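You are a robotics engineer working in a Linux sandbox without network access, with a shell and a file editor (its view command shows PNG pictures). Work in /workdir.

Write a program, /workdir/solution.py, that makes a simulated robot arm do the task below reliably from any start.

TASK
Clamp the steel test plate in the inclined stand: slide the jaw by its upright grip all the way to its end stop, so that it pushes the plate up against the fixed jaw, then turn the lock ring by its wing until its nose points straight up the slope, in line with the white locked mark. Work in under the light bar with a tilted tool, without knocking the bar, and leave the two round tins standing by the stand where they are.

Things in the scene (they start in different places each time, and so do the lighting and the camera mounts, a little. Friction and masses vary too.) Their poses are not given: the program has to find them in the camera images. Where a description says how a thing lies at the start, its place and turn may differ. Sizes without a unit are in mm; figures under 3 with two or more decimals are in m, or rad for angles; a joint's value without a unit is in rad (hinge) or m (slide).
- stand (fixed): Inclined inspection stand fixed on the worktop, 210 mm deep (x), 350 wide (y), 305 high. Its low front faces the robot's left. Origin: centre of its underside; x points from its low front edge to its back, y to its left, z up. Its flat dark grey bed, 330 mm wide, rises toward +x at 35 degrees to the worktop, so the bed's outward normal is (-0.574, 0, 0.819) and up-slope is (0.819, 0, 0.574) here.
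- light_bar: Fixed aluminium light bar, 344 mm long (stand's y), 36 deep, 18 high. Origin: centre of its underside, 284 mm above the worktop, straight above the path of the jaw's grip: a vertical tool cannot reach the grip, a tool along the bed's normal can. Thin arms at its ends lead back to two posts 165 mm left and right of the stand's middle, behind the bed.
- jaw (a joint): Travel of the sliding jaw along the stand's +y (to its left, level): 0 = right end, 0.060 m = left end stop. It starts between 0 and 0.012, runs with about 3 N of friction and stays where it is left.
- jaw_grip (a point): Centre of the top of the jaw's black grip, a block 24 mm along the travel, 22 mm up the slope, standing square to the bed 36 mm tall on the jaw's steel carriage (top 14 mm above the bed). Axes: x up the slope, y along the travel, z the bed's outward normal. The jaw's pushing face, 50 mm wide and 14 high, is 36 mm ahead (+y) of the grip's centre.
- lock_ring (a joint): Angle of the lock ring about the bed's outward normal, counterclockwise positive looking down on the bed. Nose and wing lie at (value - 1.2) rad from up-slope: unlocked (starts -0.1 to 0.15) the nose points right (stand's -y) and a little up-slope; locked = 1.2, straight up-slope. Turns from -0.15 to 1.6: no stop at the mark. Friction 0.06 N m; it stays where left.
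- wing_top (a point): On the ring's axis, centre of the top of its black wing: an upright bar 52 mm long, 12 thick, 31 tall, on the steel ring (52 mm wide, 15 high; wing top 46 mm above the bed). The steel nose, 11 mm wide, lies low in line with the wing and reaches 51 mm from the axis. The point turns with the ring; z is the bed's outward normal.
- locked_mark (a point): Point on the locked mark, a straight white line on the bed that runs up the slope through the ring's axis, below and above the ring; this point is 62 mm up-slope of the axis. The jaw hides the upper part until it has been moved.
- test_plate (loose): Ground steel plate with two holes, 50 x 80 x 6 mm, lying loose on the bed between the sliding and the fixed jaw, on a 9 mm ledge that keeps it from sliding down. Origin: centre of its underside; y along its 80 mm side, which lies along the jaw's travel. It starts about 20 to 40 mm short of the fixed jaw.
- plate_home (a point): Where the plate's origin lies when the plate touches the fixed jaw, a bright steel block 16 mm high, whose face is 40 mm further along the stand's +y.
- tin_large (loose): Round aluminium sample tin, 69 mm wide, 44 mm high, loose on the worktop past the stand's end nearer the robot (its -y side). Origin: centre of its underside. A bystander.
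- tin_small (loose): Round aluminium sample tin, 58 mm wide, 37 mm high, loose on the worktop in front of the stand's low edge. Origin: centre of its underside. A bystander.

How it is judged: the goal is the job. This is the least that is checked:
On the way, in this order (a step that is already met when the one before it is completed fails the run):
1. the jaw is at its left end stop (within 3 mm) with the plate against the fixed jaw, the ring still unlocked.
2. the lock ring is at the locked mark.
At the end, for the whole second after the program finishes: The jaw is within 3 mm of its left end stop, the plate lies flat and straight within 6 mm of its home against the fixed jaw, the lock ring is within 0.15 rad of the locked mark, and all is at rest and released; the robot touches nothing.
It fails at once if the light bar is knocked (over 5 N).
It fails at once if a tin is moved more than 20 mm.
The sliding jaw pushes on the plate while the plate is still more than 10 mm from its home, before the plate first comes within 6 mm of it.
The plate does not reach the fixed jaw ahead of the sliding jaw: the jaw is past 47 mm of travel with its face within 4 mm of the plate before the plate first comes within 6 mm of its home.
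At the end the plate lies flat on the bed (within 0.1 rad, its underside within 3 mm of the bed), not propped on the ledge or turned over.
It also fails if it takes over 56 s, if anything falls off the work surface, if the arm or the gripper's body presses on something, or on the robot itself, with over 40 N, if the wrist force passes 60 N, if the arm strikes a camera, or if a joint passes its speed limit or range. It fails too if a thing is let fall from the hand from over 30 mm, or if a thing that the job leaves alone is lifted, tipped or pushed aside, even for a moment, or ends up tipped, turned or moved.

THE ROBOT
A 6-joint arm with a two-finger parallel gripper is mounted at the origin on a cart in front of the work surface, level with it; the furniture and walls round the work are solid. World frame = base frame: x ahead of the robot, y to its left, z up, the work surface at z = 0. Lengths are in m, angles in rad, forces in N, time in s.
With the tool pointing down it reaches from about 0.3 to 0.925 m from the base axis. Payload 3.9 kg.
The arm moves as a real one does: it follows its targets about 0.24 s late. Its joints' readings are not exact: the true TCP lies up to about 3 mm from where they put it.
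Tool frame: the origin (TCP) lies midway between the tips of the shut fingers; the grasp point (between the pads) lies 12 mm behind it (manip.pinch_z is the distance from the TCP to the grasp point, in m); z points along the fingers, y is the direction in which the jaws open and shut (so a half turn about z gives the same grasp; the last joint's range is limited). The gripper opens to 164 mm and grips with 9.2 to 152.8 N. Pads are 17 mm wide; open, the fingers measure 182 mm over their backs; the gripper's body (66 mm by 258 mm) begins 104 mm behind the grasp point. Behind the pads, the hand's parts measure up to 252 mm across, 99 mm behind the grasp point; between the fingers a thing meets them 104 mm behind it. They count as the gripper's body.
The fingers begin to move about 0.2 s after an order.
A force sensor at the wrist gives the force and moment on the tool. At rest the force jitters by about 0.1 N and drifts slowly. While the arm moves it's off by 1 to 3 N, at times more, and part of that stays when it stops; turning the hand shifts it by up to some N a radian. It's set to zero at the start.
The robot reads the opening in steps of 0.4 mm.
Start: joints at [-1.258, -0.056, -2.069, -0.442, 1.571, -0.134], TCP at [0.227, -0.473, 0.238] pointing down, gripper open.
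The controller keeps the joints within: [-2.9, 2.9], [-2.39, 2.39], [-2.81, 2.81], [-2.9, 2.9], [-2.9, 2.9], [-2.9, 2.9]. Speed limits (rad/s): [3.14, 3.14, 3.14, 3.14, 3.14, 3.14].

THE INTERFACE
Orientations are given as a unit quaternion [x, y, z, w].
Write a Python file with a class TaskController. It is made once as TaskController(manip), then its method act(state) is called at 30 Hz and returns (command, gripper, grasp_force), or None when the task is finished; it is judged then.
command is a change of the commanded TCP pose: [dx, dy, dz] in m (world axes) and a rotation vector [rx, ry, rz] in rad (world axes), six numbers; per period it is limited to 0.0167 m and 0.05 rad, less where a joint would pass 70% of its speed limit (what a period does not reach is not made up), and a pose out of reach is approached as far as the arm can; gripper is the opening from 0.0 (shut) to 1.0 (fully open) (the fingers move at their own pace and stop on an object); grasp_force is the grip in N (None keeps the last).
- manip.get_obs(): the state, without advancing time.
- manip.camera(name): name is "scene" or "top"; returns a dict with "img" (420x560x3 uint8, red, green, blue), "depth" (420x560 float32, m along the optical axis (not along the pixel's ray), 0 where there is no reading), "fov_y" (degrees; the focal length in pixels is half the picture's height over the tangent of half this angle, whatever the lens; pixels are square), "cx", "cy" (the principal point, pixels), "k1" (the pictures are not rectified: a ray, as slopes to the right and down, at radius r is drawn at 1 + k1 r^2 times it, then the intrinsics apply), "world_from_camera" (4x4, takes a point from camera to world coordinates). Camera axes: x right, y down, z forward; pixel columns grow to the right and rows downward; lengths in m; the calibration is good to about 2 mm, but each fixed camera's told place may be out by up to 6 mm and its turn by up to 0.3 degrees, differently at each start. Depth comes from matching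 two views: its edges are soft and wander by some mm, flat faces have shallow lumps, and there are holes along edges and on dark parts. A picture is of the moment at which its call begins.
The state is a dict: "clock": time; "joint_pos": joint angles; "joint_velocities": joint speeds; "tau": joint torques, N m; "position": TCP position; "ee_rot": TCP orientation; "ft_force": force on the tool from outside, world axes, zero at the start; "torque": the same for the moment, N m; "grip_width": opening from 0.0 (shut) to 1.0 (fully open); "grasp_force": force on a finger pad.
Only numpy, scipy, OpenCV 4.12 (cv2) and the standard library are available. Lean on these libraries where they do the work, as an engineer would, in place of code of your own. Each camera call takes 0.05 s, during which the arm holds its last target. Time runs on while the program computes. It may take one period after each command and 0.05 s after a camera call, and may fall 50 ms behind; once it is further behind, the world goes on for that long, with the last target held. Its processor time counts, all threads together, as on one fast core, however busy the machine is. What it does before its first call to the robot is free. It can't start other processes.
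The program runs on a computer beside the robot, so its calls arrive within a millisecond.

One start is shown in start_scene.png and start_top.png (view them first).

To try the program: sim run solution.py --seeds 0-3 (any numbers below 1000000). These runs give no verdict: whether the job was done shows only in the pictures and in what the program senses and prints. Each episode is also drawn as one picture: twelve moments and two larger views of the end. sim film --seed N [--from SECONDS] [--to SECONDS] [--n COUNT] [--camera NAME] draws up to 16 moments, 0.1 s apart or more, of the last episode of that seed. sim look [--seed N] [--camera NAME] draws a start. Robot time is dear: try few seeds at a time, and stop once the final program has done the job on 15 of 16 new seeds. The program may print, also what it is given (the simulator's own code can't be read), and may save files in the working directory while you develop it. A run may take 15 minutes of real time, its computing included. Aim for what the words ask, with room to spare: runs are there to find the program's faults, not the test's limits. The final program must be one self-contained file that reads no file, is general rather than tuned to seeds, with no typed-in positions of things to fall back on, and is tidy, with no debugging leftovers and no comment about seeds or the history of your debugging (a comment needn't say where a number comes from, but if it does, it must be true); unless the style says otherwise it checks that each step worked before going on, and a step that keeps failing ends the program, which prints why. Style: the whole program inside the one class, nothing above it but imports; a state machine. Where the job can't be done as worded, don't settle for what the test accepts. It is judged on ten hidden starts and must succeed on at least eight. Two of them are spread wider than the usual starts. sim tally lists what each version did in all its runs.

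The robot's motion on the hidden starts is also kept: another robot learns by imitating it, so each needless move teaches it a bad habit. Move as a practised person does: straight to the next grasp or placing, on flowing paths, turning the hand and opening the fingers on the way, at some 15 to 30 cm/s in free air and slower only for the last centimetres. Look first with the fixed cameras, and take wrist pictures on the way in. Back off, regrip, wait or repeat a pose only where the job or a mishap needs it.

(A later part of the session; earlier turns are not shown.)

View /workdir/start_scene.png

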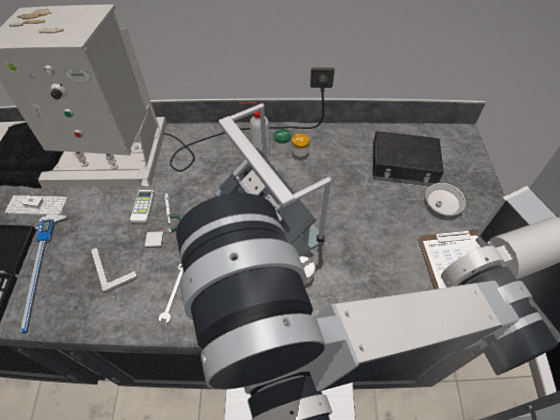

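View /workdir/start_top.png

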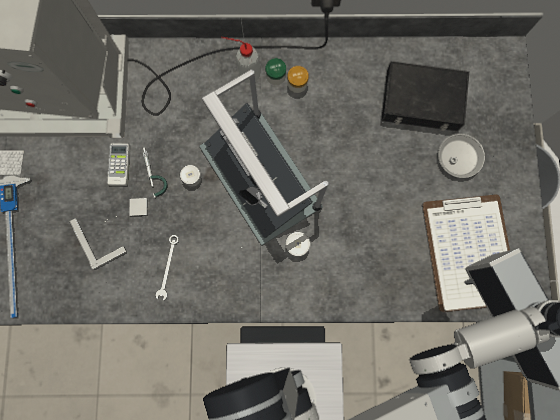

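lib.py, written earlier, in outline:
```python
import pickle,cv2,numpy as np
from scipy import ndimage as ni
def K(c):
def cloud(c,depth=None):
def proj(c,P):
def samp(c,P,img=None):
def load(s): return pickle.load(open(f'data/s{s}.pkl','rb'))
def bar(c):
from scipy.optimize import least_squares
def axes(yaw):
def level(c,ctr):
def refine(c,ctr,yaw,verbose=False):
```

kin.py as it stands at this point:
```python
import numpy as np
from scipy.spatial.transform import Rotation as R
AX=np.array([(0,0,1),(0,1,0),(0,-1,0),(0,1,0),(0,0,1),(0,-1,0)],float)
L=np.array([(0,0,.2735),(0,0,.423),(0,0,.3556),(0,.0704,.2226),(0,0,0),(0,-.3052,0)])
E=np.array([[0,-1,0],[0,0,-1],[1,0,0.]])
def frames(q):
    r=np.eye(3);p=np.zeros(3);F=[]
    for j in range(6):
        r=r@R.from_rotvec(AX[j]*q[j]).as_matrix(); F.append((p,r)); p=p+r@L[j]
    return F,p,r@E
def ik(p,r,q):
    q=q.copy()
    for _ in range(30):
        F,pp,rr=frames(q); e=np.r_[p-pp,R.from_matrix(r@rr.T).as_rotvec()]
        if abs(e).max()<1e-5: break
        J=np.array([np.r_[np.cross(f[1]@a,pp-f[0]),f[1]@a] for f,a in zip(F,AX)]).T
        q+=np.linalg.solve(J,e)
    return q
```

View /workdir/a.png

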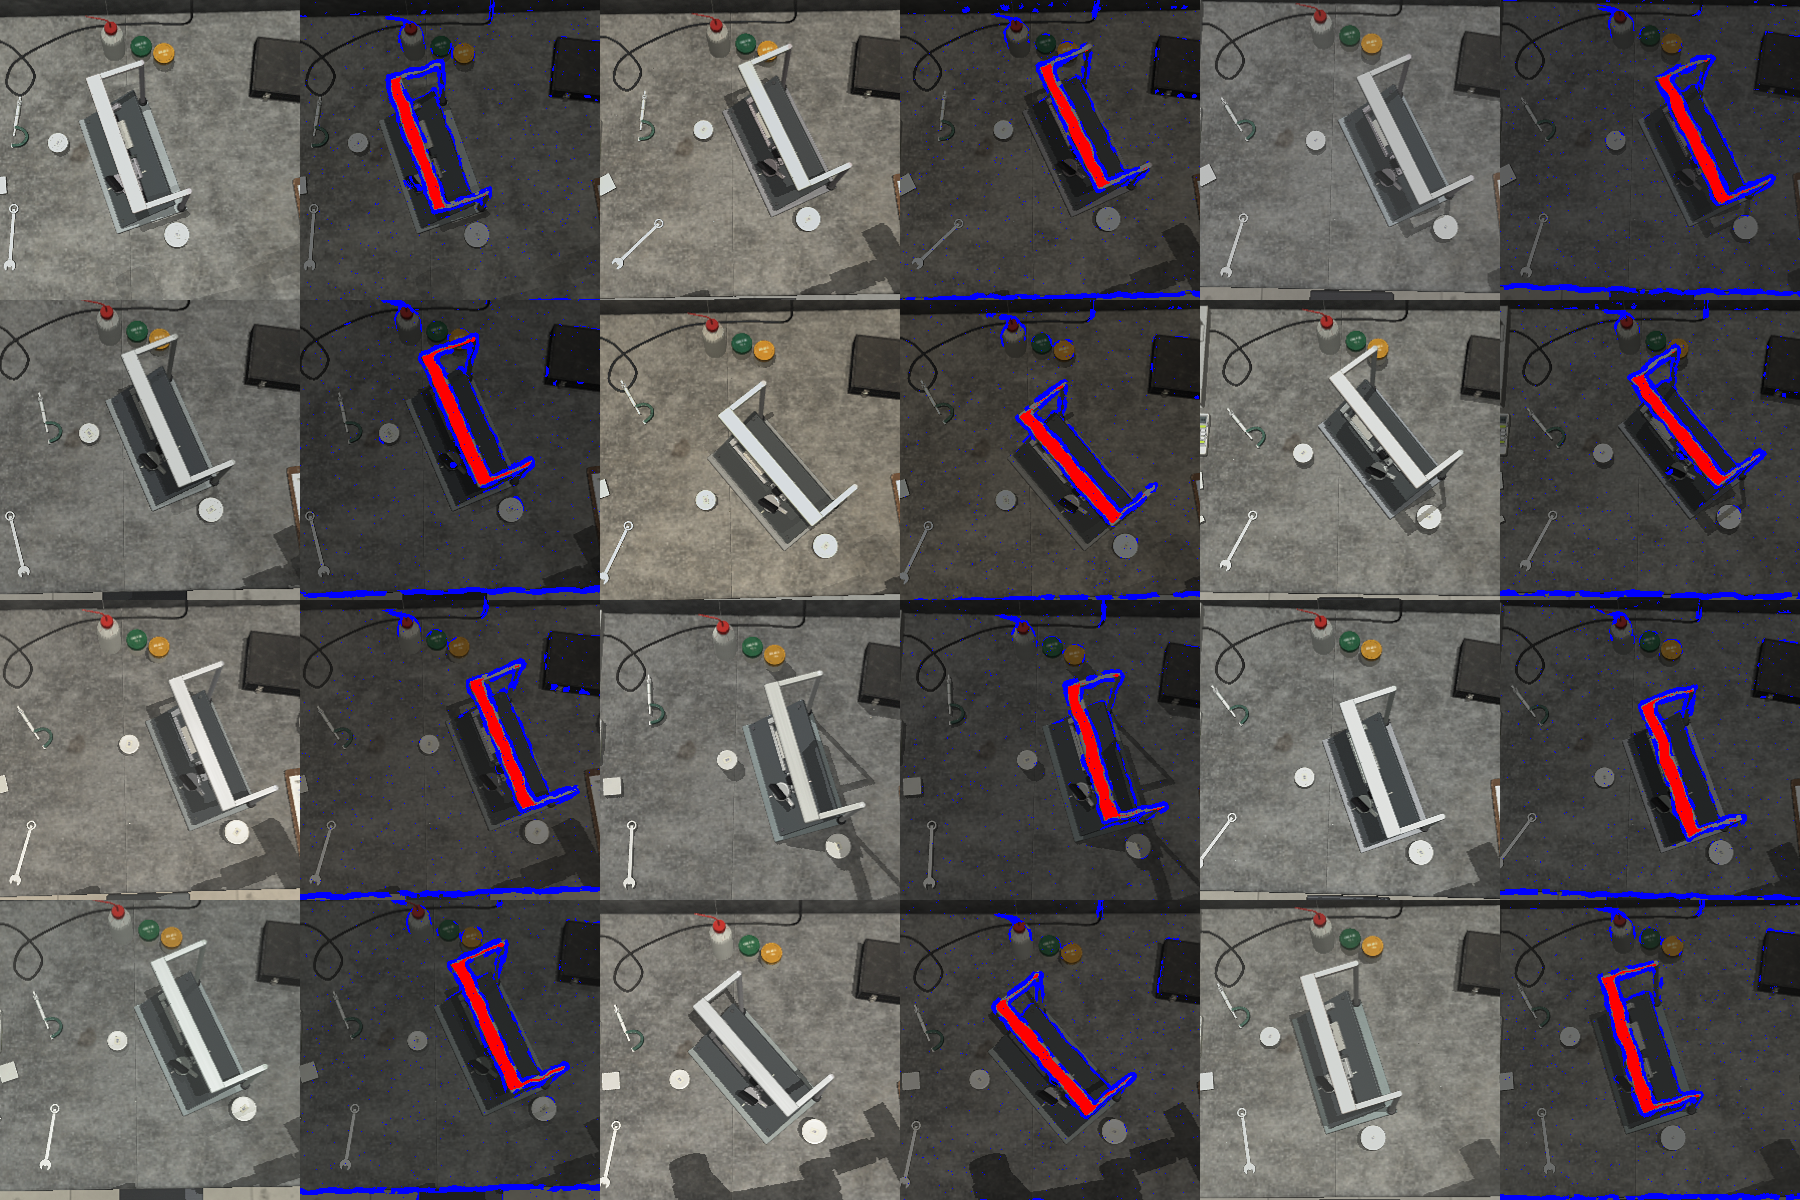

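```bash
cd /workdir; cat > solution.py <<'E'
import cv2
import numpy as np
from scipy import ndimage, stats
from scipy.interpolate import BSpline
from scipy.spatial.transform import Rotation, Slerp


class TaskController:
    """Slides the stand's jaw to its end stop, then turns the lock ring to its mark.

    The cameras give the stand's pose (from its light bar) and the ring's place and angle;
    touch takes out what error is left. Places on the stand are in the bed frame: x up the
    slope, y along the jaw's travel, z out of the bed, origin on the bed under the middle of
    the grip's path line. The wing's angle counts from up-slope, so that locked is 0.
    """

    PERIOD = 1 / 30
    FULL_OPENING = 0.164

    # The stand's dimensions, from its description.
    SLOPE = np.radians(35)
    BAR_TOP, BAR_LENGTH, BAR_DEPTH = 0.302, 0.344, 0.036
    GRIP_TOP, GRIP_LENGTH = 0.050, 0.024
    JAW_TRAVEL, JAW_START_RANGE = 0.060, 0.012
    RING_TOP, RING_RADIUS = 0.015, 0.026
    NOSE_REACH, NOSE_WIDTH = 0.051, 0.011
    WING_TOP, WING_LENGTH, WING_THICKNESS = 0.046, 0.052, 0.012
    # Two more, measured in pictures of it.
    GRIP_BELOW_BAR = 0.163      # from the bar's top down to the grip's top
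    STOP_PAST_RING = 0.071      # from the ring's axis along y to the grip at its end stop

    # The tool leans down-slope of the bed's normal: square to the bed, the hand's wide body
    # would reach the light bar when it is turned across the unlocked wing.
    LEAN = np.radians(14)
    GRASP_HEIGHT = 0.038
    CLEAR_HEIGHT = 0.078
    GRIP_OPENING, WING_OPENING = 0.062, 0.046
    GRASP_FORCE = 12.0

    SPEED, ACCELERATION, BRAKING = 0.28, 0.6, 0.35
    TURN_RADIUS = 0.22          # a radian of turn takes as long as this much travel
    SLIDE_SPEED, CREEP_SPEED = 0.07, 0.012
    STOP_FORCE = 10.0
    STOP_TOLERANCE = 0.012
    BUMP_FORCE = 25.0
    LOCK_TOLERANCE = 0.08
    MAX_TRIES = 3

    def __init__(self, manip):
        self.manip = manip
        self.states = {
            "look": self.look,
            "reach_grip": self.reach_grip,
            "grasp_grip": self.grasp_grip,
            "slide_jaw": self.slide_jaw,
            "release_grip": self.release_grip,
            "reach_wing": self.reach_wing,
            "grasp_wing": self.grasp_wing,
            "turn_ring": self.turn_ring,
            "release_wing": self.release_wing,
            "withdraw": self.withdraw,
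            "inspect": self.inspect,
            "abort": self.abort,
        }
        self.state, self.ticks = "look", 0
        self.failures = {}
        self.obs = None
        self.position = self.rotation = None    # the commanded TCP pose
        self.opening = self.FULL_OPENING
        self.path = []                          # TCP poses still to command, one per period
        self.rest_force = np.zeros(3)
        self.widths = []
        self.origin = self.bed = None           # the bed frame in the world
        self.seen_frame = None                  # the same as the top camera sees it
        self.ring = self.wing_angle = None
        self.stop_y = self.grasp_y = None

    def act(self, state):
        """Runs the current state for one period. A state returns the next one's name to leave."""
        self.obs = state
        if self.position is None:
            self.position, self.rotation = self.measured_pose()
        self.widths = self.widths[-3:] + [state["grip_width"] * self.FULL_OPENING]
        position, rotation = self.position, self.rotation

        following = self.states[self.state]()
        self.ticks += 1
        if following == "done":
            return None
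        if following:
            self.state, self.ticks = following, 0

        command = np.r_[self.position - position, (self.rotation * rotation.inv()).as_rotvec()]
        return command, self.opening / self.FULL_OPENING, self.GRASP_FORCE

    # ---- States ----

    def look(self):
        top = self.picture("top")
        bar = self.find_bar(top)
        if bar is None:
            return self.retry("look", "the top camera does not show the stand")
        self.seen_frame = self.bed_frame(bar)
        ring = self.find_ring(top, np.arange(-1.5, -0.8, 0.03))
        if ring is None:
            return self.retry("look", "the top camera does not show an unlocked ring")
        self.ring, self.wing_angle = ring
        self.stop_y = self.ring[1] + self.STOP_PAST_RING
        self.grasp_y = self.stop_y - self.JAW_TRAVEL + 0.75 * self.JAW_START_RANGE

        # The two cameras' mounting errors are independent, so their mean is the better guess.
        second = self.fit_bar_edges(self.picture("scene"), bar)
        if second is not None and np.abs(second - bar).max() < 0.02:
            bar[:2] = (bar[:2] + second[:2]) / 2
        self.origin, self.bed = self.bed_frame(bar)
        return "reach_grip"

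    def reach_grip(self):
        if self.ticks == 0:
            self.plan_to_grip()
            self.opening = self.GRIP_OPENING
        if self.bumped():
            return self.give_up("the hand met something on its way to the grip")
        if self.follow() and self.arrived():
            return "grasp_grip"

    def grasp_grip(self):
        if self.ticks == 0:
            self.rest_force = self.obs["ft_force"].copy()
            self.opening = 0.0
        if not self.fingers_stopped():
            return None
        if abs(self.widths[-1] - self.GRIP_LENGTH) > 0.004:
            return self.retry("reach_grip", "the fingers did not close on the jaw's grip")
        return "slide_jaw"

    def slide_jaw(self):
        y = self.grasp_point()[1]
        if -self.force()[1] > self.STOP_FORCE:
            if y < self.stop_y - self.STOP_TOLERANCE:
                self.grasp_y = y
                return self.retry("reach_grip", "the jaw sticks short of its end stop")
            self.shift([0, y - self.commanded_point()[1], 0])
            self.ring[1] += y - self.stop_y
            self.stop_y = y
            return "release_grip"
        if self.widths[-1] < self.GRIP_LENGTH / 2 or y > self.stop_y + 2 * self.STOP_TOLERANCE:
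            return self.give_up("the jaw did not meet its end stop")

        run = max(self.stop_y - 0.006 - self.commanded_point()[1], 0.0)
        speed = min(self.ACCELERATION * (self.ticks + 1) * self.PERIOD, self.SLIDE_SPEED,
                    np.sqrt(self.CREEP_SPEED ** 2 + self.BRAKING * run))
        self.shift([0, speed * self.PERIOD, 0])
        self.comply([1, 0, 0])

    def release_grip(self):
        self.opening = self.WING_OPENING
        return self.once_open(self.GRIP_LENGTH, "reach_wing")

    def reach_wing(self):
        if self.ticks == 0:
            self.plan_to_wing()
            self.opening = self.WING_OPENING
        if self.bumped():
            return self.give_up("the hand met something on its way to the wing")
        if self.follow() and self.arrived():
            return "grasp_wing"

    def grasp_wing(self):
        across = np.array([-np.sin(self.wing_angle), np.cos(self.wing_angle), 0])
        if self.ticks == 0:
            self.rest_force = self.obs["ft_force"].copy()
            self.opening = 0.0
        self.comply(across)
        centred = abs(self.force() @ across) < 5.0
        if not (self.fingers_stopped() and (centred or self.ticks > 90)):
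            return None
        self.ring = self.commanded_point()[:2]
        if not centred or not self.holds_wing():
            return self.retry("reach_wing", "the fingers did not close on the wing")
        return "turn_ring"

    def turn_ring(self):
        if self.ticks == 0:
            self.plan_turn()
        if self.bumped() or not self.holds_wing():
            return self.give_up("the ring does not turn freely")
        self.comply([1, 0, 0])
        self.comply([0, 1, 0])
        if self.follow() and self.arrived():
            self.wing_angle = 0.0
            return "release_wing"

    def release_wing(self):
        self.opening = self.WING_OPENING
        return self.once_open(self.WING_THICKNESS, "withdraw")

    def withdraw(self):
        if self.ticks == 0:
            self.plan([self.position + 0.08 * self.backward()], self.rotation)
        if self.follow() and self.arrived():
            return "inspect"

    def inspect(self):
        ring = self.find_ring(self.picture("top"), np.arange(-1.5, 0.5, 0.03))
        if ring is None:
            return self.retry("inspect", "the top camera does not show the ring after the turn")
        self.wing_angle = ring[1]
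        if abs(self.wing_angle) > self.LOCK_TOLERANCE:
            return self.retry("reach_wing", f"the ring is {self.wing_angle:.2f} rad off its mark")
        print("Done: the jaw is at its end stop and the ring at its mark.")
        return "done"

    def abort(self):
        """Lets go and backs out along the tool's axis."""
        if self.ticks == 0:
            self.position, self.rotation = self.position.copy(), self.rotation
            self.opening = max(self.opening, self.WING_OPENING)
            self.plan([self.position + 0.06 * self.backward()], self.rotation)
        if self.ticks > 12 and self.follow():
            return "done"

    def retry(self, state, reason):
        self.failures[state] = self.failures.get(state, 0) + 1
        if self.failures[state] >= self.MAX_TRIES:
            return self.give_up(reason)
        print(f"Trying again: {reason}.")
        return state

    def give_up(self, reason):
        print(f"Giving up: {reason}.")
        return "done" if self.state in ("look", "inspect") else "abort"

    # ---- Sensing ----

    def measured_pose(self):
        return np.array(self.obs["position"]), Rotation.from_quat(self.obs["ee_rot"])

    def pinch_in_bed(self, position, rotation):
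        return self.bed.inv().apply(position - rotation.apply([0, 0, self.manip.pinch_z]) - self.origin)

    def grasp_point(self):
        return self.pinch_in_bed(*self.measured_pose())

    def commanded_point(self):
        return self.pinch_in_bed(self.position, self.rotation)

    def force(self):
        """The force on the hand in bed axes, less the reading before the last grasp."""
        return self.bed.inv().apply(self.obs["ft_force"] - self.rest_force)

    def bumped(self):
        return np.linalg.norm(self.force()) > self.BUMP_FORCE

    def arrived(self):
        position, rotation = self.measured_pose()
        return (np.linalg.norm(position - self.position) < 0.003
                and (rotation * self.rotation.inv()).magnitude() < 0.01)

    def fingers_stopped(self):
        return self.ticks > 10 and np.ptp(self.widths) < 0.0006

    def holds_wing(self):
        return 0.6 * self.WING_THICKNESS < self.widths[-1] < 2 * self.WING_THICKNESS

    def once_open(self, held_width, following):
        if self.widths[-1] > held_width + 0.004:
            return following
        if self.ticks > 60:
            return self.give_up("the fingers do not open")

    # ---- Motion ----

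    def hand_rotation(self, wing_angle):
        """The hand leaning off the bed's normal, its fingers closing across a wing at this angle."""
        z = np.array([np.sin(self.LEAN), 0, -np.cos(self.LEAN)])
        y = np.cross(z, [np.cos(wing_angle), np.sin(wing_angle), 0])
        y /= np.linalg.norm(y)
        return self.bed * Rotation.from_matrix(np.c_[np.cross(y, z), y, z])

    def backward(self):
        return self.rotation.apply([0, 0, -1])

    def tcp_at(self, x, y, height=GRASP_HEIGHT):
        """The TCP for a grasp at (x, y) on the bed, drawn back along the tool to this height."""
        back = self.hand_rotation(0).apply([0, 0, -1])
        distance = (height - self.GRASP_HEIGHT) / np.cos(self.LEAN) - self.manip.pinch_z
        return self.origin + self.bed.apply([x, y, self.GRASP_HEIGHT]) + distance * back

    def plan_to_grip(self):
        """Over the light bar's near end, then down in front of the bar along the tool's axis."""
        goal = self.tcp_at(0, self.grasp_y)
        if self.failures.get("reach_grip"):
            self.plan([self.tcp_at(0, self.grasp_y, self.CLEAR_HEIGHT), goal], self.rotation)
            return
        cruise = self.BAR_TOP + 0.085
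        entry = self.tcp_at(0, self.grasp_y, 0.17)
        crest = np.r_[entry[:2], cruise] + self.bed.apply([0, -0.06, 0])
        climb = np.r_[self.position[:2] + 0.15 * (crest[:2] - self.position[:2]), cruise]
        self.plan([climb, crest, entry, self.tcp_at(0, self.grasp_y, 0.10), goal],
                  self.hand_rotation(0), turn=(0.0, 0.75))

    def plan_to_wing(self):
        """Up off what was held and down on the wing, turning once clear of the light bar."""
        here = self.commanded_point()
        hop = self.CLEAR_HEIGHT + 0.008
        lift = self.position + (hop - here[2]) * self.bed.apply([0, 0, 1])
        self.plan([lift, self.tcp_at(*self.ring, hop), self.tcp_at(*self.ring)],
                  self.hand_rotation(self.wing_angle), turn=(0.2, 0.85))

    def plan_turn(self):
        steps = int(abs(self.wing_angle) / 0.8 / self.PERIOD) + 6
        angles = self.wing_angle * (1 - self.ease(np.arange(1, steps + 1) / steps))
        self.path = [(np.zeros(3), self.hand_rotation(angle)) for angle in angles]

    @staticmethod
    def ease(u):
        u = np.clip(u, 0, 1)
        return u * u * (3 - 2 * u)

    def plan(self, corners, rotation, turn=(0.0, 1.0)):
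        """Plans a path that rounds off the corners and ends on the last one.

        The hand turns to `rotation` over the share `turn` of the path's length.
        """
        corners = np.array([self.position, *corners])
        degree = min(2, len(corners) - 1)
        knots = np.r_[[0] * degree, np.linspace(0, 1, len(corners) - degree + 1), [1] * degree]
        points = BSpline(knots, corners, degree)(np.linspace(0, 1, 400))
        lengths = np.linalg.norm(np.diff(points, axis=0), axis=1)
        share = np.r_[0, np.cumsum(lengths)] / lengths.sum()
        turned = self.ease((share - turn[0]) / (turn[1] - turn[0]))
        angle = (rotation * self.rotation.inv()).magnitude()

        steps = np.hypot(lengths, np.diff(turned) * angle * self.TURN_RADIUS)
        behind = np.cumsum(steps) - steps / 2
        speeds = np.sqrt(2 * np.minimum(self.ACCELERATION * behind, self.BRAKING * (steps.sum() - behind)))
        times = np.r_[0, np.cumsum(steps / np.clip(speeds, 1e-6, self.SPEED))]
        clock = np.linspace(0, times[-1], int(times[-1] / self.PERIOD) + 2)

        positions = np.column_stack([np.interp(clock, times, axis) for axis in points.T])
        slerp = Slerp([0, 1], Rotation.concatenate([self.rotation, rotation]))
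        self.path = list(zip(np.diff(positions, axis=0), slerp(np.interp(clock[1:], times, turned))))

    def follow(self):
        """Commands the path's next step; true once none is left."""
        if self.path:
            step, self.rotation = self.path.pop(0)
            self.position = self.position + step
        return not self.path

    def shift(self, step):
        self.position = self.position + self.bed.apply(step)

    def comply(self, direction):
        """Gives way to the force along a direction on the bed."""
        push = self.force() @ direction
        speed = 0.001 * (push - np.clip(push, -3.0, 3.0))
        self.shift(np.clip(speed, -0.02, 0.02) * self.PERIOD * np.array(direction))

    # ---- Vision ----

    def picture(self, name):
        """A camera's picture with its point cloud, shifted so that the worktop lies at z = 0."""
        shot = self.manip.camera(name)
        rows, columns = shot["depth"].shape
        focal = rows / 2 / np.tan(np.radians(shot["fov_y"]) / 2)
        lens = np.array([[focal, 0, shot["cx"]], [0, focal, shot["cy"]], [0, 0, 1]])
        distortion = np.array([shot["k1"], 0, 0, 0])
        pixels = np.dstack(np.meshgrid(np.arange(columns), np.arange(rows))).astype(np.float32)
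        slopes = cv2.undistortPoints(pixels.reshape(-1, 1, 2), lens, distortion).reshape(rows, columns, 2)
        depth = cv2.medianBlur(shot["depth"], 3)
        axes, eye = shot["world_from_camera"][:3, :3], shot["world_from_camera"][:3, 3].copy()
        cloud = np.dstack([slopes * depth[..., None], depth]) @ axes.T + eye

        middle = cloud[rows // 8:-rows // 4, columns // 4:-columns // 4, 2]
        offset = np.median(middle[np.abs(middle) < 0.015])
        cloud[..., 2] -= offset
        eye[2] -= offset
        return {"grey": cv2.cvtColor(shot["img"], cv2.COLOR_RGB2GRAY).astype(np.float32), "cloud": cloud,
                "axes": axes, "eye": eye, "lens": lens, "k1": shot["k1"]}

    @staticmethod
    def sample(picture, points):
        """The picture's brightness at a grid of world points."""
        local = (points - picture["eye"]) @ picture["axes"]
        slopes = local[..., :2] / local[..., 2:]
        slopes *= 1 + picture["k1"] * (slopes ** 2).sum(-1, keepdims=True)
        pixels = slopes * picture["lens"][0, 0] + picture["lens"][:2, 2]
        return cv2.remap(picture["grey"], pixels.astype(np.float32), None, cv2.INTER_LINEAR)

    def bed_frame(self, bar):
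        """The bed frame's origin and rotation for a bar at (x, y, heading of the stand's y)."""
        bed = Rotation.from_euler("yz", [-self.SLOPE, bar[2] - np.pi / 2])
        grip_top = np.r_[bar[:2], self.BAR_TOP - self.GRIP_BELOW_BAR]
        return grip_top - bed.apply([0, 0, self.GRIP_TOP]), bed

    def find_bar(self, picture):
        """The bar's (x, y, heading): a strip of its size and height with the bed under it."""
        cloud = picture["cloud"]
        high = ndimage.binary_opening(np.abs(cloud[..., 2] - self.BAR_TOP) < 0.02, np.ones((5, 5)))
        count, labels, blobs, _ = cv2.connectedComponentsWithStats(
            ndimage.binary_closing(high, iterations=4).astype(np.uint8))
        for label in range(1, count):
            if blobs[label, cv2.CC_STAT_AREA] < 400:
                continue
            points = cloud[(labels == label) & high][:, :2].astype(np.float32)
            line = cv2.fitLine(points, cv2.DIST_HUBER, 0.01, 1e-4, 1e-4).ravel().astype(float)
            along = (points - line[2:]) @ line[:2]
            if abs(np.ptp(along) - self.BAR_LENGTH) > 0.04:
                continue
            centre = line[2:] + line[:2] * (along.min() + along.max()) / 2
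            for heading in np.arctan2(line[1], line[0]) + np.array([0, np.pi]):
                bar = np.r_[centre, heading]
                if self.bed_share(cloud, bar) > 0.5:
                    return self.fit_bar_edges(picture, bar)
        return None

    def bed_share(self, cloud, bar):
        """How much of what is seen near the bed's place lies in the bed's plane."""
        origin, bed = self.bed_frame(bar)
        local = np.abs(bed.inv().apply(cloud[::3, ::3].reshape(-1, 3) - origin))
        near = local[(local < [0.08, 0.15, 0.06]).all(1)]
        return np.mean(near[:, 2] < 0.015) if len(near) > 50 else 0.0

    def fit_bar_edges(self, picture, bar):
        """Sharpens the bar's pose on the two edges of its top that face away from the camera."""
        bar = bar.copy()
        for reach in (0.020, 0.008, 0.006):
            centre = np.r_[bar[:2], self.BAR_TOP]
            along = np.array([np.cos(bar[2]), np.sin(bar[2]), 0])
            across = np.array([-along[1], along[0], 0])
            to_end = along * np.sign((centre - picture["eye"]) @ along)
            to_side = across * np.sign((centre - picture["eye"]) @ across)

            places = np.linspace(-0.45, 0.45, 60) * self.BAR_LENGTH
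            side = self.edge_offsets(picture, centre + to_side * self.BAR_DEPTH / 2 + np.outer(places, along),
                                     to_side, reach)
            if np.isfinite(side).mean() < 0.5:
                return None
            seen = np.isfinite(side)
            skew, offset = stats.siegelslopes(side[seen], places[seen])
            centre += offset * to_side
            places = np.linspace(-0.3, 0.3, 12) * self.BAR_DEPTH
            end = self.edge_offsets(picture, centre + to_end * self.BAR_LENGTH / 2 + np.outer(places, across),
                                    to_end, reach)
            if np.isfinite(end).mean() < 0.5:
                return None
            centre += np.nanmedian(end) * to_end
            bar = np.r_[centre[:2], bar[2] + skew * (to_side @ across)]
        return bar

    def edge_offsets(self, picture, points, outward, reach):
        """How far outward of each point the picture turns from bright to dark (NaN if it does not)."""
        step = 0.00025
        offsets = np.arange(-reach, reach, step)
        profiles = self.sample(picture, points[:, None] + offsets[:, None] * outward)
        fall = -ndimage.gaussian_filter1d(profiles, 5, axis=1, order=1)
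        return np.where(fall.max(1) > 2.0, offsets[fall.argmax(1)], np.nan)

    def find_ring(self, picture, angles):
        """The ring's axis on the bed and its wing's angle, by matching drawings of the ring.

        The lower bed is resampled square-on at 1 mm a pixel. Taking off each row's median removes
        the light bar and its shadow, which both run along the rows.
        """
        origin, bed = self.seen_frame
        eye = bed.inv().apply(picture["eye"] - origin)
        xs, ys = np.arange(-0.140, 0.020, 0.001), np.arange(-0.160, 0.160, 0.001)
        grid = np.dstack([*np.meshgrid(xs, ys, indexing="ij"), np.full((len(xs), len(ys)), self.RING_TOP)])
        view = np.log(self.sample(picture, grid @ bed.as_matrix().T + origin) + 4)
        background = np.median(view, axis=1, keepdims=True)
        contrast = np.clip((view - background) / 0.5, -1, 1).astype(np.float32)

        # Rows hidden by the light bar say nothing for or against a match.
        bar_top = bed.inv().apply([0, 0, self.GRIP_BELOW_BAR]) + [0, 0, self.GRIP_TOP]
        half_depth = np.array([np.cos(self.SLOPE), 0, -np.sin(self.SLOPE)]) * (self.BAR_DEPTH / 2 + 0.002)
        front, back = (self.cast(edge, eye)[0] for edge in (bar_top - half_depth, bar_top + half_depth))
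        shown = np.broadcast_to(((xs < front) | (xs > back))[:, None], view.shape).astype(np.float32)
        contrast *= shown

        half = 55
        place = np.array([xs.mean(), ys.mean()])
        for candidates in (angles[::4], angles):
            rise = self.cast(np.r_[place, self.WING_TOP], eye) - place
            best = (-np.inf,)
            for angle in candidates:
                drawing = self.draw_ring(angle, rise, half)
                match = cv2.matchTemplate(contrast, drawing, cv2.TM_CCORR)
                weight = cv2.matchTemplate(shown[:, :2 * half + 1], drawing ** 2, cv2.TM_CCORR)
                row, column = np.unravel_index(np.argmax(2 * match - weight), match.shape)
                score = 2 * match[row, column] - weight[row, 0]
                if score > best[0]:
                    best = (score, score / weight[row, 0], angle, np.array([xs[row + half], ys[column + half]]))
            _, self.quality, angle, place = best
        return (place, angle) if self.quality > 0.3 else None

    def cast(self, point, eye):
        """Where a point appears from the eye in the plane of the ring's top (bed frame)."""
        return (eye + (point - eye) * (eye[2] - self.RING_TOP) / (eye[2] - point[2]))[:2]

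    def draw_ring(self, angle, rise, half):
        """The bright ring and nose (+1) and the dark wing (-1), whose top appears shifted by `rise`."""
        along, across = np.array([np.cos(angle), np.sin(angle)]), np.array([-np.sin(angle), np.cos(angle)])
        circle = self.RING_RADIUS * np.array([(np.cos(a), np.sin(a)) for a in np.linspace(0, 2 * np.pi, 32)])
        nose = [a * self.NOSE_REACH * along + b * self.NOSE_WIDTH * across for a in (0, 1) for b in (-0.5, 0.5)]
        wing = [a * self.WING_LENGTH * along + b * self.WING_THICKNESS * across + c * rise
                for a in (-0.5, 0.5) for b in (-0.5, 0.5) for c in (0, 1)]
        scale = 4
        size = 2 * half + 1
        canvas = np.zeros((size * scale, size * scale), np.float32)
        for outline, value in ((circle, 1), (nose, 1), (wing, -1)):
            pixels = np.round((np.array(outline)[:, ::-1] * 1000 + size / 2) * scale - 0.5).astype(np.int32)
            cv2.fillConvexPoly(canvas, cv2.convexHull(pixels), value)
        return cv2.resize(canvas, (size, size), interpolation=cv2.INTER_AREA)
E
cat > off.py <<'E'
from lib import *
import time,sys,glob
from solution import TaskController as TC
class M:
    pinch_z=.0115
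    def __init__(s,d): s.d=d
    def camera(s,n): return s.d[n][0]
ims=[]
for s in range(16):
    d=load(s); c=TC(M(d)); t=time.process_time(); c.act(d['st']); t=time.process_time()-t
    top=c.picture('top'); b=c.find_bar(top); b2=c.fit_bar_edges(c.picture('scene'),b)
    l=level(d['top'][0],b[:2])[0]; cc,yy=refine(l,b[:2],b[2])
    print(s,c.state,round(t,2),b.round(3),'sym',((np.r_[cc,yy]-b)*1e3).round(1),'scene',None if b2 is None else ((b2-b)*1e3).round(1),c.ring,c.wing_angle,round(c.quality,2))
    o,bed=c.seen_frame
    Y,S=np.meshgrid(np.linspace(.17,-.17,341),np.linspace(.06,-.12,181))
    G=np.dstack([S,Y,S*0+.014])@bed.as_matrix().T+o
    ims.append(np.hstack([(255*(samp(k,G)/255.)**.6).astype(np.uint8) for k in (l,level(d['scene'][0],b[:2])[0])]))
cv2.imwrite('a.png',np.vstack([np.hstack(ims[i:i+2]) for i in range(0,16,2)])[...,::-1])
E
python off.py
```

View /workdir/a.png

```text
0 reach_grip 0.43 [0.618 0.036 0.278] sym [ 0.4 -0.5 -1. ] scene [-13.   -2.6  -1.7] [-0.059 -0.05 ] -1.1399999999999997 0.7
1 reach_grip 0.36 [ 0.594 -0.042  0.743] sym [ 1.2 -0.2 -0.3] scene [ 3.8 -6.   0. ] [-0.059 -0.05 ] -1.0499999999999996 0.64
2 reach_grip 0.44 [0.515 0.041 0.318] sym [ 1.2 -0.9 -1.3] scene [-4.8  4.5  0. ] [-0.057 -0.05 ] -0.9899999999999995 0.68
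3 reach_grip 0.43 [ 0.531 -0.169  0.565] sym [ 0.8 -0.2 -1.3] scene [-1.8  6.3  0. ] [-0.058 -0.052] -1.0799999999999996 0.69
4 reach_grip 0.42 [0.582 0.085 0.308] sym [ 1.1 -0.6 -1.1] scene [2.5 0.4 6. ] [-0.059 -0.05 ] -1.1699999999999997 0.7
5 reach_grip 0.4 [ 0.612 -0.045  0.412] sym [ 1.  -0.4 -2. ] scene [2.5 2.3 3.7] [-0.058 -0.05 ] -1.0199999999999996 0.68
Trying again: the top camera does not show an unlocked ring.
6 look 0.29 [ 0.572 -0.094  0.46 ] sym [ 0.7 -0.5  0.1] scene [ 3.8  4.6 -1.4] None None 0.22
7 reach_grip 0.43 [ 0.612 -0.018  0.386] sym [ 1.5 -0.4 -1.5] scene [-2.8 -0.2 -3. ] [-0.058 -0.048] -1.1099999999999997 0.64
8 reach_grip 0.36 [ 0.511 -0.039  0.663] sym [ 1.   0.2 -0.5] scene [5.2 1.5 0. ] [-0.058 -0.05 ] -1.1699999999999997 0.72
9 reach_grip 0.47 [ 0.604 -0.033  0.658] sym [ 1.1 -0.4 -1.6] scene [-14.8   1.8   0. ] [-0.057 -0.051] -0.9899999999999995 0.62
Trying again: the top camera does not show an unlocked ring.
10 look 0.29 [ 0.561 -0.127  0.344] sym [ 1.2 -0.4 -0.9] scene [ 0.3  2.1 -0.7] None None 0.22
11 reach_grip 0.41 [ 0.556 -0.074  0.286] sym [ 1.  -0.6 -0.6] scene [2.9 0.2 4.5] [-0.057 -0.051] -1.0799999999999996 0.67
12 reach_grip 0.38 [ 0.507 -0.035  0.356] sym [ 1.4 -0.1  1.3] scene [ 2.2 -4.9  1.9] [-0.058 -0.049] -0.9599999999999995 0.65
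13 reach_grip 0.42 [ 0.593 -0.066  0.399] sym [ 1.5 -0.5 -0.9] scene [-6.6 -0.8 -2.2] [-0.058 -0.049] -0.9899999999999995 0.34
14 reach_grip 0.35 [0.542 0.034 0.704] sym [1.1 0.  0. ] scene [ 1.9 -0.7 -3.2] [-0.058 -0.049] -1.1999999999999997 0.72
Trying again: the top camera does not show an unlocked ring.
15 look 0.26 [0.562 0.074 0.296] sym [ 1.3 -0.7 -1.4] scene [-2.7 -6.5 -5.7] None None 0.05
```

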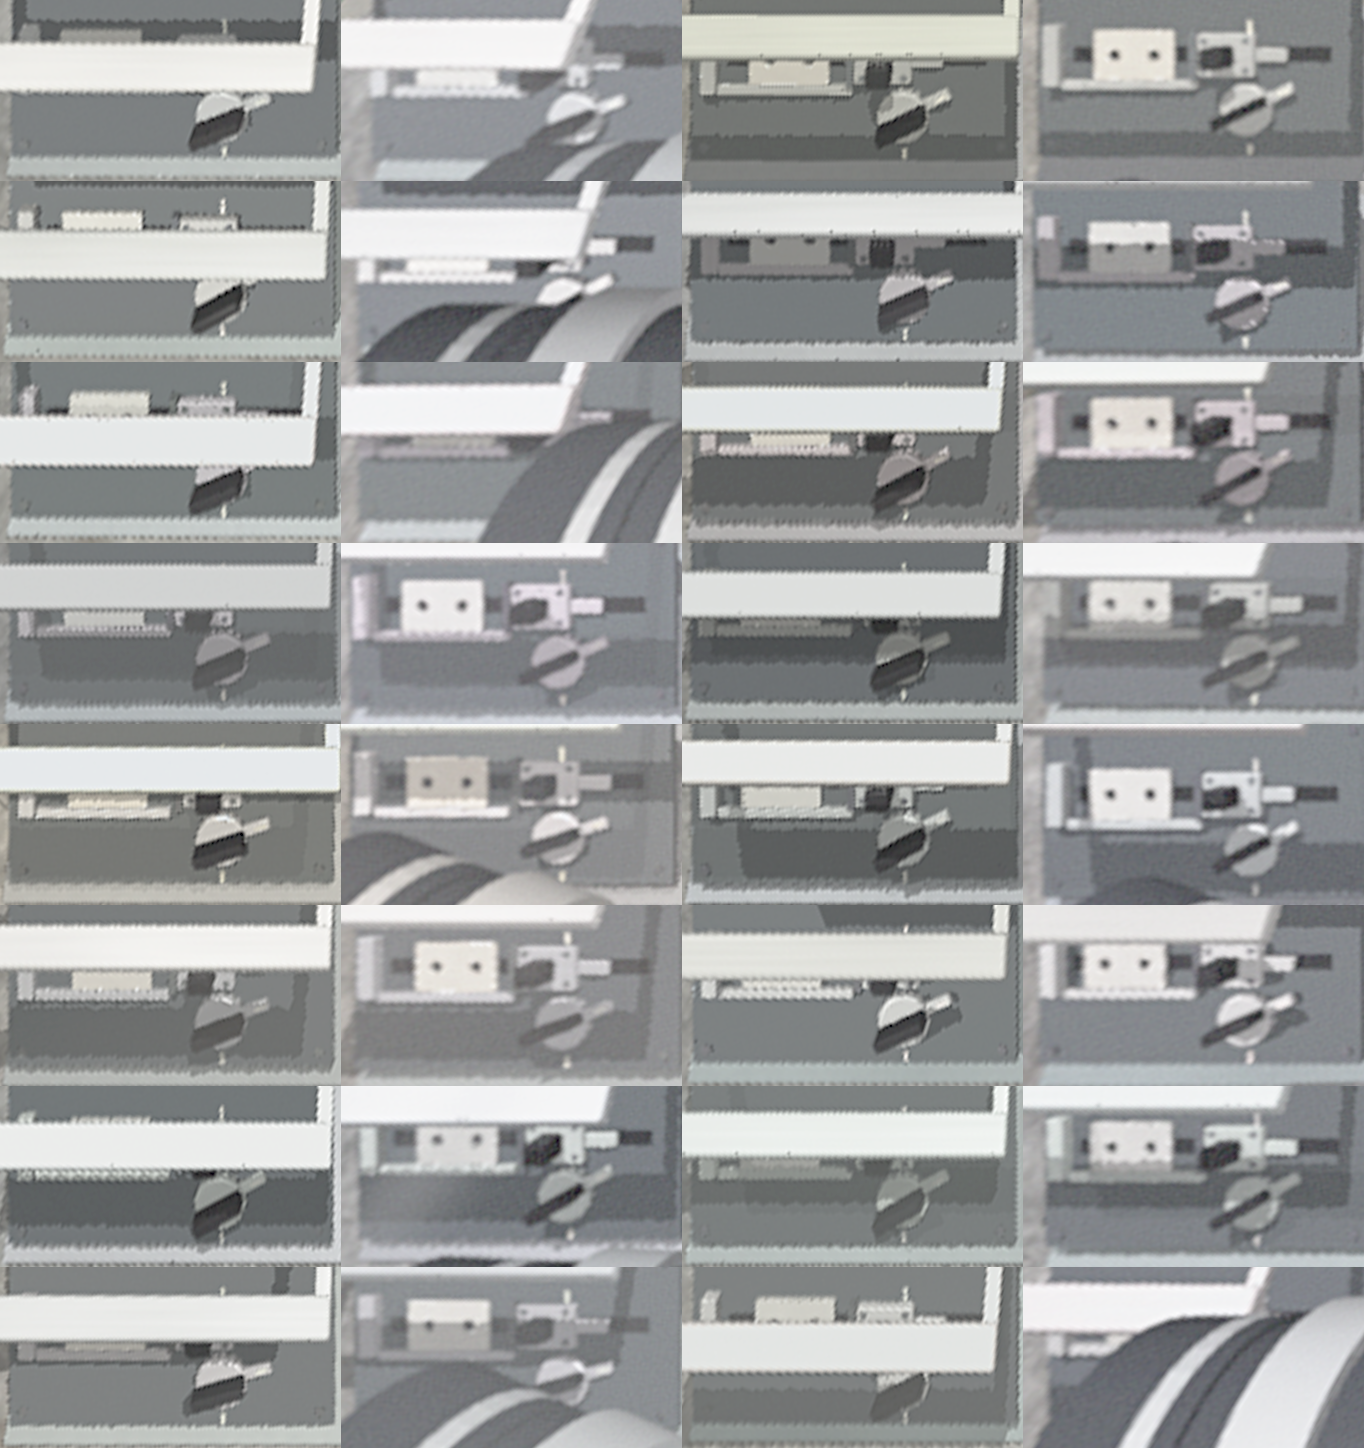

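```bash
cd /workdir; python - <<'E'
s=open('solution.py').read()
a=s.index("        half = 55\n"); b=s.index("    def cast(")
s=s[:a]+'''        half = 55
        size = 2 * half + 1
        surround = cv2.circle(np.zeros((size, size), np.float32), (half, half), 36, 1, -1)
        place = np.array([xs.mean(), ys.mean()])
        for candidates in (angles[::4], angles):
            rise = self.cast(np.r_[place, self.WING_TOP], eye) - place
            matches = []
            for angle in candidates:
                drawing = self.draw_ring(angle, rise, half)
                seen = cv2.matchTemplate(contrast ** 2, np.maximum(surround, np.abs(drawing)), cv2.TM_CCORR)
                drawn = cv2.matchTemplate(shown[:, :size], drawing ** 2, cv2.TM_CCORR)
                score = cv2.matchTemplate(contrast, drawing, cv2.TM_CCORR) / np.sqrt((seen + 20) * (drawn + 20))
                row, column = np.unravel_index(np.argmax(score), score.shape)
                matches.append((score[row, column], angle, xs[row + half], ys[column + half]))
            self.quality, angle, *place = max(matches)
        return (np.array(place), angle) if self.quality > 0.45 else None

'''+s[b:]
s=s.replace("(view - background) / 0.5","(view - background) / 0.25")
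s=s.replace("np.arange(-0.140, 0.020, 0.001)","np.arange(-0.135, 0.025, 0.001)")
s=s.replace("np.arange(-1.5, -0.8, 0.03)","np.arange(-1.44, -0.8, 0.03)")
open('solution.py','w').write(s)
E
python off.py
cat > clr.py <<'E'
from kin import *
import itertools,sys,pickle
from solution import TaskController as TC
class M: pinch_z=.0115
st=pickle.load(open('data/s0.pkl','rb'))['st']
def box(lo,hi,n):
    g=np.stack(np.meshgrid(*[np.linspace(a,b,k) for a,b,k in zip(lo,hi,n)]),-1).reshape(-1,3); return g
HAND=box((-.033,-.129,-.252),(.033,.129,-.111),(5,14,15))
ang=np.linspace(0,2*np.pi,20)
J4=np.array([(.057*np.cos(a),y,.057*np.sin(a)) for a in ang for y in np.linspace(-.072,.085,10)])
L4=np.array([(.04*np.cos(a),.07+.04*np.sin(a),z) for a in ang for z in np.linspace(0,.26,10)])
FA=box((-.04,-.03,-.35),(.04,.035,0),(3,3,20))
def dbox(p,lo,hi): return np.linalg.norm(np.maximum(0,np.maximum(np.array(lo)-p,p-np.array(hi))),axis=1).min()
def check(x,y,yaw,wa):
    c=TC(M()); c.obs=st; c.position,c.rotation=c.measured_pose(); c.origin,c.bed=c.bed_frame(np.array([x,y,yaw]))
    c.ring=np.array([-.057,-.05]); c.wing_angle=wa; c.grasp_y=-.03
    Rs=R.from_euler('z',yaw-np.pi/2); q=st['joint_pos'].copy(); out={}
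    for name in('grip','wing','turn'):
        if name=='grip': c.plan_to_grip()
        if name=='wing':
            c.shift([0,.05,0]); q=ik(c.position,c.rotation.as_matrix(),q); c.plan_to_wing()
        if name=='turn': c.plan_turn()
        T=len(c.path)/30; m=dict(hand=9,fing=9,arm=9,low=9,tip=9); Q=[]; i=0
        while c.path:
            c.follow(); i+=1
            if i%2 and c.path: continue
            q=ik(c.position,c.rotation.as_matrix(),q); Q.append(q); F,p,r=frames(q)
            w=.04 if i>30 or name!='grip' else .09
            for k,P in(('hand',HAND@r.T+p),('fing',box((-.012,-w,-.11),(.012,w,0),(2,3,8))@r.T+p),('arm',np.r_[J4@F[3][1].T+F[3][0],L4@F[3][1].T+F[3][0],FA@F[2][1].T+F[3][0]])):
                S=Rs.inv().apply(P-[x,y,0])
                m[k]=min(m[k],dbox(S,(-.018,-.172,.284),(.018,.172,.302)),dbox(S,(0,-.172,.28),(.13,-.158,.305)),dbox(S,(.11,-.175,0),(.13,-.155,.305)))
                if k=='hand': m['low']=min(m['low'],P[:,2].min())
                if k=='fing' and name=='wing':
                    B=c.bed.inv().apply(np.r_[box((-.009,-.032,-.04),(.009,-.02,0),(3,3,8)),box((-.009,.02,-.04),(.009,.032,0),(3,3,8))]@r.T+p-c.origin)
                    m['tip']=min(m['tip'],dbox(B,(-.011,.008,0),(.011,.032,.05)),dbox(R.from_euler('z',-wa).apply(B-[-.057,-.05,0]),(-.026,-.006,0),(.026,.006,.046)))
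        Q=np.array(Q); out[name]=f"T{T:.1f} "+' '.join(f'{k}{v*1e3:.0f}' for k,v in m.items() if v<9 and (k!='fing' or name=='grip'))+f" q6 {Q[:,5].max():.2f} q5 {Q[:,4].min():.2f} q3 {Q[:,2].min():.2f} v{abs(np.diff(Q,axis=0)).max()*15:.1f}"
    return out
for x,y,yaw in [(.56,-.04,28)]+list(itertools.product((.47,.66),(-.2,.12),(8,50)))+[(.51,.085,15),(.62,.085,15)]:
    o=check(x,y,np.radians(yaw),-1.3); print(x,y,yaw,' | '.join(o.values()))
E
python clr.py
```

```text
0 reach_grip 0.44 [0.618 0.036 0.278] sym [ 0.4 -0.5 -1. ] scene [-13.   -2.6  -1.7] [-0.059 -0.05 ] -1.1399999999999997 0.86
1 reach_grip 0.42 [ 0.594 -0.042  0.743] sym [ 1.2 -0.2 -0.3] scene [ 3.8 -6.   0. ] [-0.059 -0.05 ] -1.0499999999999996 0.8
2 reach_grip 0.43 [0.515 0.041 0.318] sym [ 1.2 -0.9 -1.3] scene [-4.8  4.5  0. ] [-0.057 -0.05 ] -0.9899999999999995 0.86
3 reach_grip 0.41 [ 0.531 -0.169  0.565] sym [ 0.8 -0.2 -1.3] scene [-1.8  6.3  0. ] [-0.058 -0.052] -1.1099999999999997 0.82
4 reach_grip 0.39 [0.582 0.085 0.308] sym [ 1.1 -0.6 -1.1] scene [2.5 0.4 6. ] [-0.059 -0.05 ] -1.1699999999999997 0.87
5 reach_grip 0.39 [ 0.612 -0.045  0.412] sym [ 1.  -0.4 -2. ] scene [2.5 2.3 3.7] [-0.058 -0.05 ] -1.0199999999999996 0.82
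6 reach_grip 0.43 [ 0.572 -0.094  0.46 ] sym [ 0.7 -0.5  0.1] scene [ 3.8  4.6 -1.4] [-0.057 -0.05 ] -1.1099999999999997 0.78
7 reach_grip 0.4 [ 0.612 -0.018  0.386] sym [ 1.5 -0.4 -1.5] scene [-2.8 -0.2 -3. ] [-0.058 -0.048] -1.1399999999999997 0.75
8 reach_grip 0.35 [ 0.511 -0.039  0.663] sym [ 1.   0.2 -0.5] scene [5.2 1.5 0. ] [-0.058 -0.05 ] -1.1999999999999997 0.81
9 reach_grip 0.4 [ 0.604 -0.033  0.658] sym [ 1.1 -0.4 -1.6] scene [-14.8   1.8   0. ] [-0.058 -0.05 ] -1.0199999999999996 0.82
10 reach_grip 0.37 [ 0.561 -0.127  0.344] sym [ 1.2 -0.4 -0.9] scene [ 0.3  2.1 -0.7] [-0.059 -0.049] -1.1399999999999997 0.8
11 reach_grip 0.41 [ 0.556 -0.074  0.286] sym [ 1.  -0.6 -0.6] scene [2.9 0.2 4.5] [-0.058 -0.05 ] -1.0799999999999996 0.8
12 reach_grip 0.42 [ 0.507 -0.035  0.356] sym [ 1.4 -0.1  1.3] scene [ 2.2 -4.9  1.9] [-0.058 -0.049] -0.9599999999999995 0.79
13 reach_grip 0.43 [ 0.593 -0.066  0.399] sym [ 1.5 -0.5 -0.9] scene [-6.6 -0.8 -2.2] [-0.059 -0.048] -0.9899999999999995 0.82
14 reach_grip 0.39 [0.542 0.034 0.704] sym [1.1 0.  0. ] scene [ 1.9 -0.7 -3.2] [-0.058 -0.049] -1.2299999999999998 0.82
15 reach_grip 0.32 [0.562 0.074 0.296] sym [ 1.3 -0.7 -1.4] scene [-2.7 -6.5 -5.7] [-0.058 -0.05 ] -1.0199999999999996 0.88
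0.56 -0.04 28 T3.7 hand68 fing61 arm128 low170 q6 1.38 q5 0.72 q3 -2.57 v1.8 | T1.9 hand22 arm110 low61 tip5 q6 2.56 q5 0.74 q3 -2.63 v1.3 | T1.8 hand23 arm165 low61 q6 2.50 q5 0.75 q3 -2.62 v1.1
0.47 -0.2 8 T3.3 hand59 fing31 arm118 low170 q6 1.50 q5 0.72 q3 -2.69 v2.3 | T1.9 hand22 arm101 low61 tip5 q6 2.66 q5 0.73 q3 -2.75 v1.4 | T1.8 hand23 arm151 low61 q6 2.59 q5 0.74 q3 -2.75 v1.1
0.47 -0.2 50 T3.1 hand68 fing38 arm75 low76 q6 6.95 q5 0.45 q3 -3.18 v3126.0 | T1.9 hand22 arm145 low61 tip5 q6 7.68 q5 1.32 q3 96.90 v1.1 | T1.8 hand23 arm189 low61 q6 7.67 q5 1.48 q3 96.96 v1.1
0.47 0.12 8 T4.2 hand68 fing54 arm51 low170 q6 2.37 q5 0.80 q3 -2.26 v1.6 | T1.9 hand22 arm43 low61 tip5 q6 3.59 q5 0.79 q3 -2.20 v1.4 | T1.8 hand23 arm43 low61 q6 3.57 q5 0.85 q3 -2.20 v1.1
0.47 0.12 50 T4.0 hand68 fing61 arm135 low170 q6 1.41 q5 0.72 q3 -2.80 v2.9 | T1.9 hand22 arm115 low61 tip5 q6 2.55 q5 0.74 q3 -2.87 v1.4 | T1.8 hand23 arm165 low61 q6 2.48 q5 0.76 q3 -2.84 v1.1
0.66 -0.2 8 T3.6 hand68 fing61 arm108 low170 q6 1.46 q5 0.72 q3 -2.19 v1.1 | T1.9 hand22 arm95 low61 tip5 q6 2.66 q5 0.73 q3 -2.21 v1.3 | T1.8 hand23 arm147 low61 q6 2.61 q5 0.73 q3 -2.21 v1.1
0.66 -0.2 50 T3.4 hand68 fing61 arm144 low170 q6 0.31 q5 1.24 q3 -2.57 v1.6 | T1.9 hand22 arm145 low61 tip5 q6 1.57 q5 1.22 q3 -2.41 v1.2 | T1.8 hand23 arm189 low61 q6 1.55 q5 1.29 q3 -2.33 v1.1
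0.66 0.12 8 T4.5 hand68 fing55 arm32 low170 q6 2.16 q5 0.75 q3 -2.18 v1.2 | T1.9 hand22 arm25 low61 tip5 q6 3.39 q5 0.75 q3 -1.82 v1.3 | T1.8 hand23 arm49 low61 q6 3.36 q5 0.78 q3 -1.82 v1.1
0.66 0.12 50 T4.2 hand68 fing61 arm147 low170 q6 1.02 q5 0.79 q3 -2.48 v1.0 | T1.9 hand22 arm148 low61 tip5 q6 2.23 q5 0.82 q3 -2.38 v1.3 | T1.8 hand23 arm191 low61 q6 2.19 q5 0.84 q3 -2.35 v1.1
0.51 0.085 15 T4.1 hand68 fing57 arm33 low170 q6 2.14 q5 0.74 q3 -2.35 v1.5 | T1.9 hand22 arm22 low61 tip5 q6 3.34 q5 0.73 q3 -2.35 v1.4 | T1.8 hand23 arm57 low61 q6 3.30 q5 0.76 q3 -2.35 v1.1
0.62 0.085 15 T4.3 hand68 fing58 arm42 low170 q6 1.99 q5 0.72 q3 -2.24 v1.2 | T1.9 hand22 arm35 low61 tip5 q6 3.20 q5 0.72 q3 -2.13 v1.4 | T1.8 hand23 arm74 low61 q6 3.16 q5 0.74 q3 -2.13 v1.1
```

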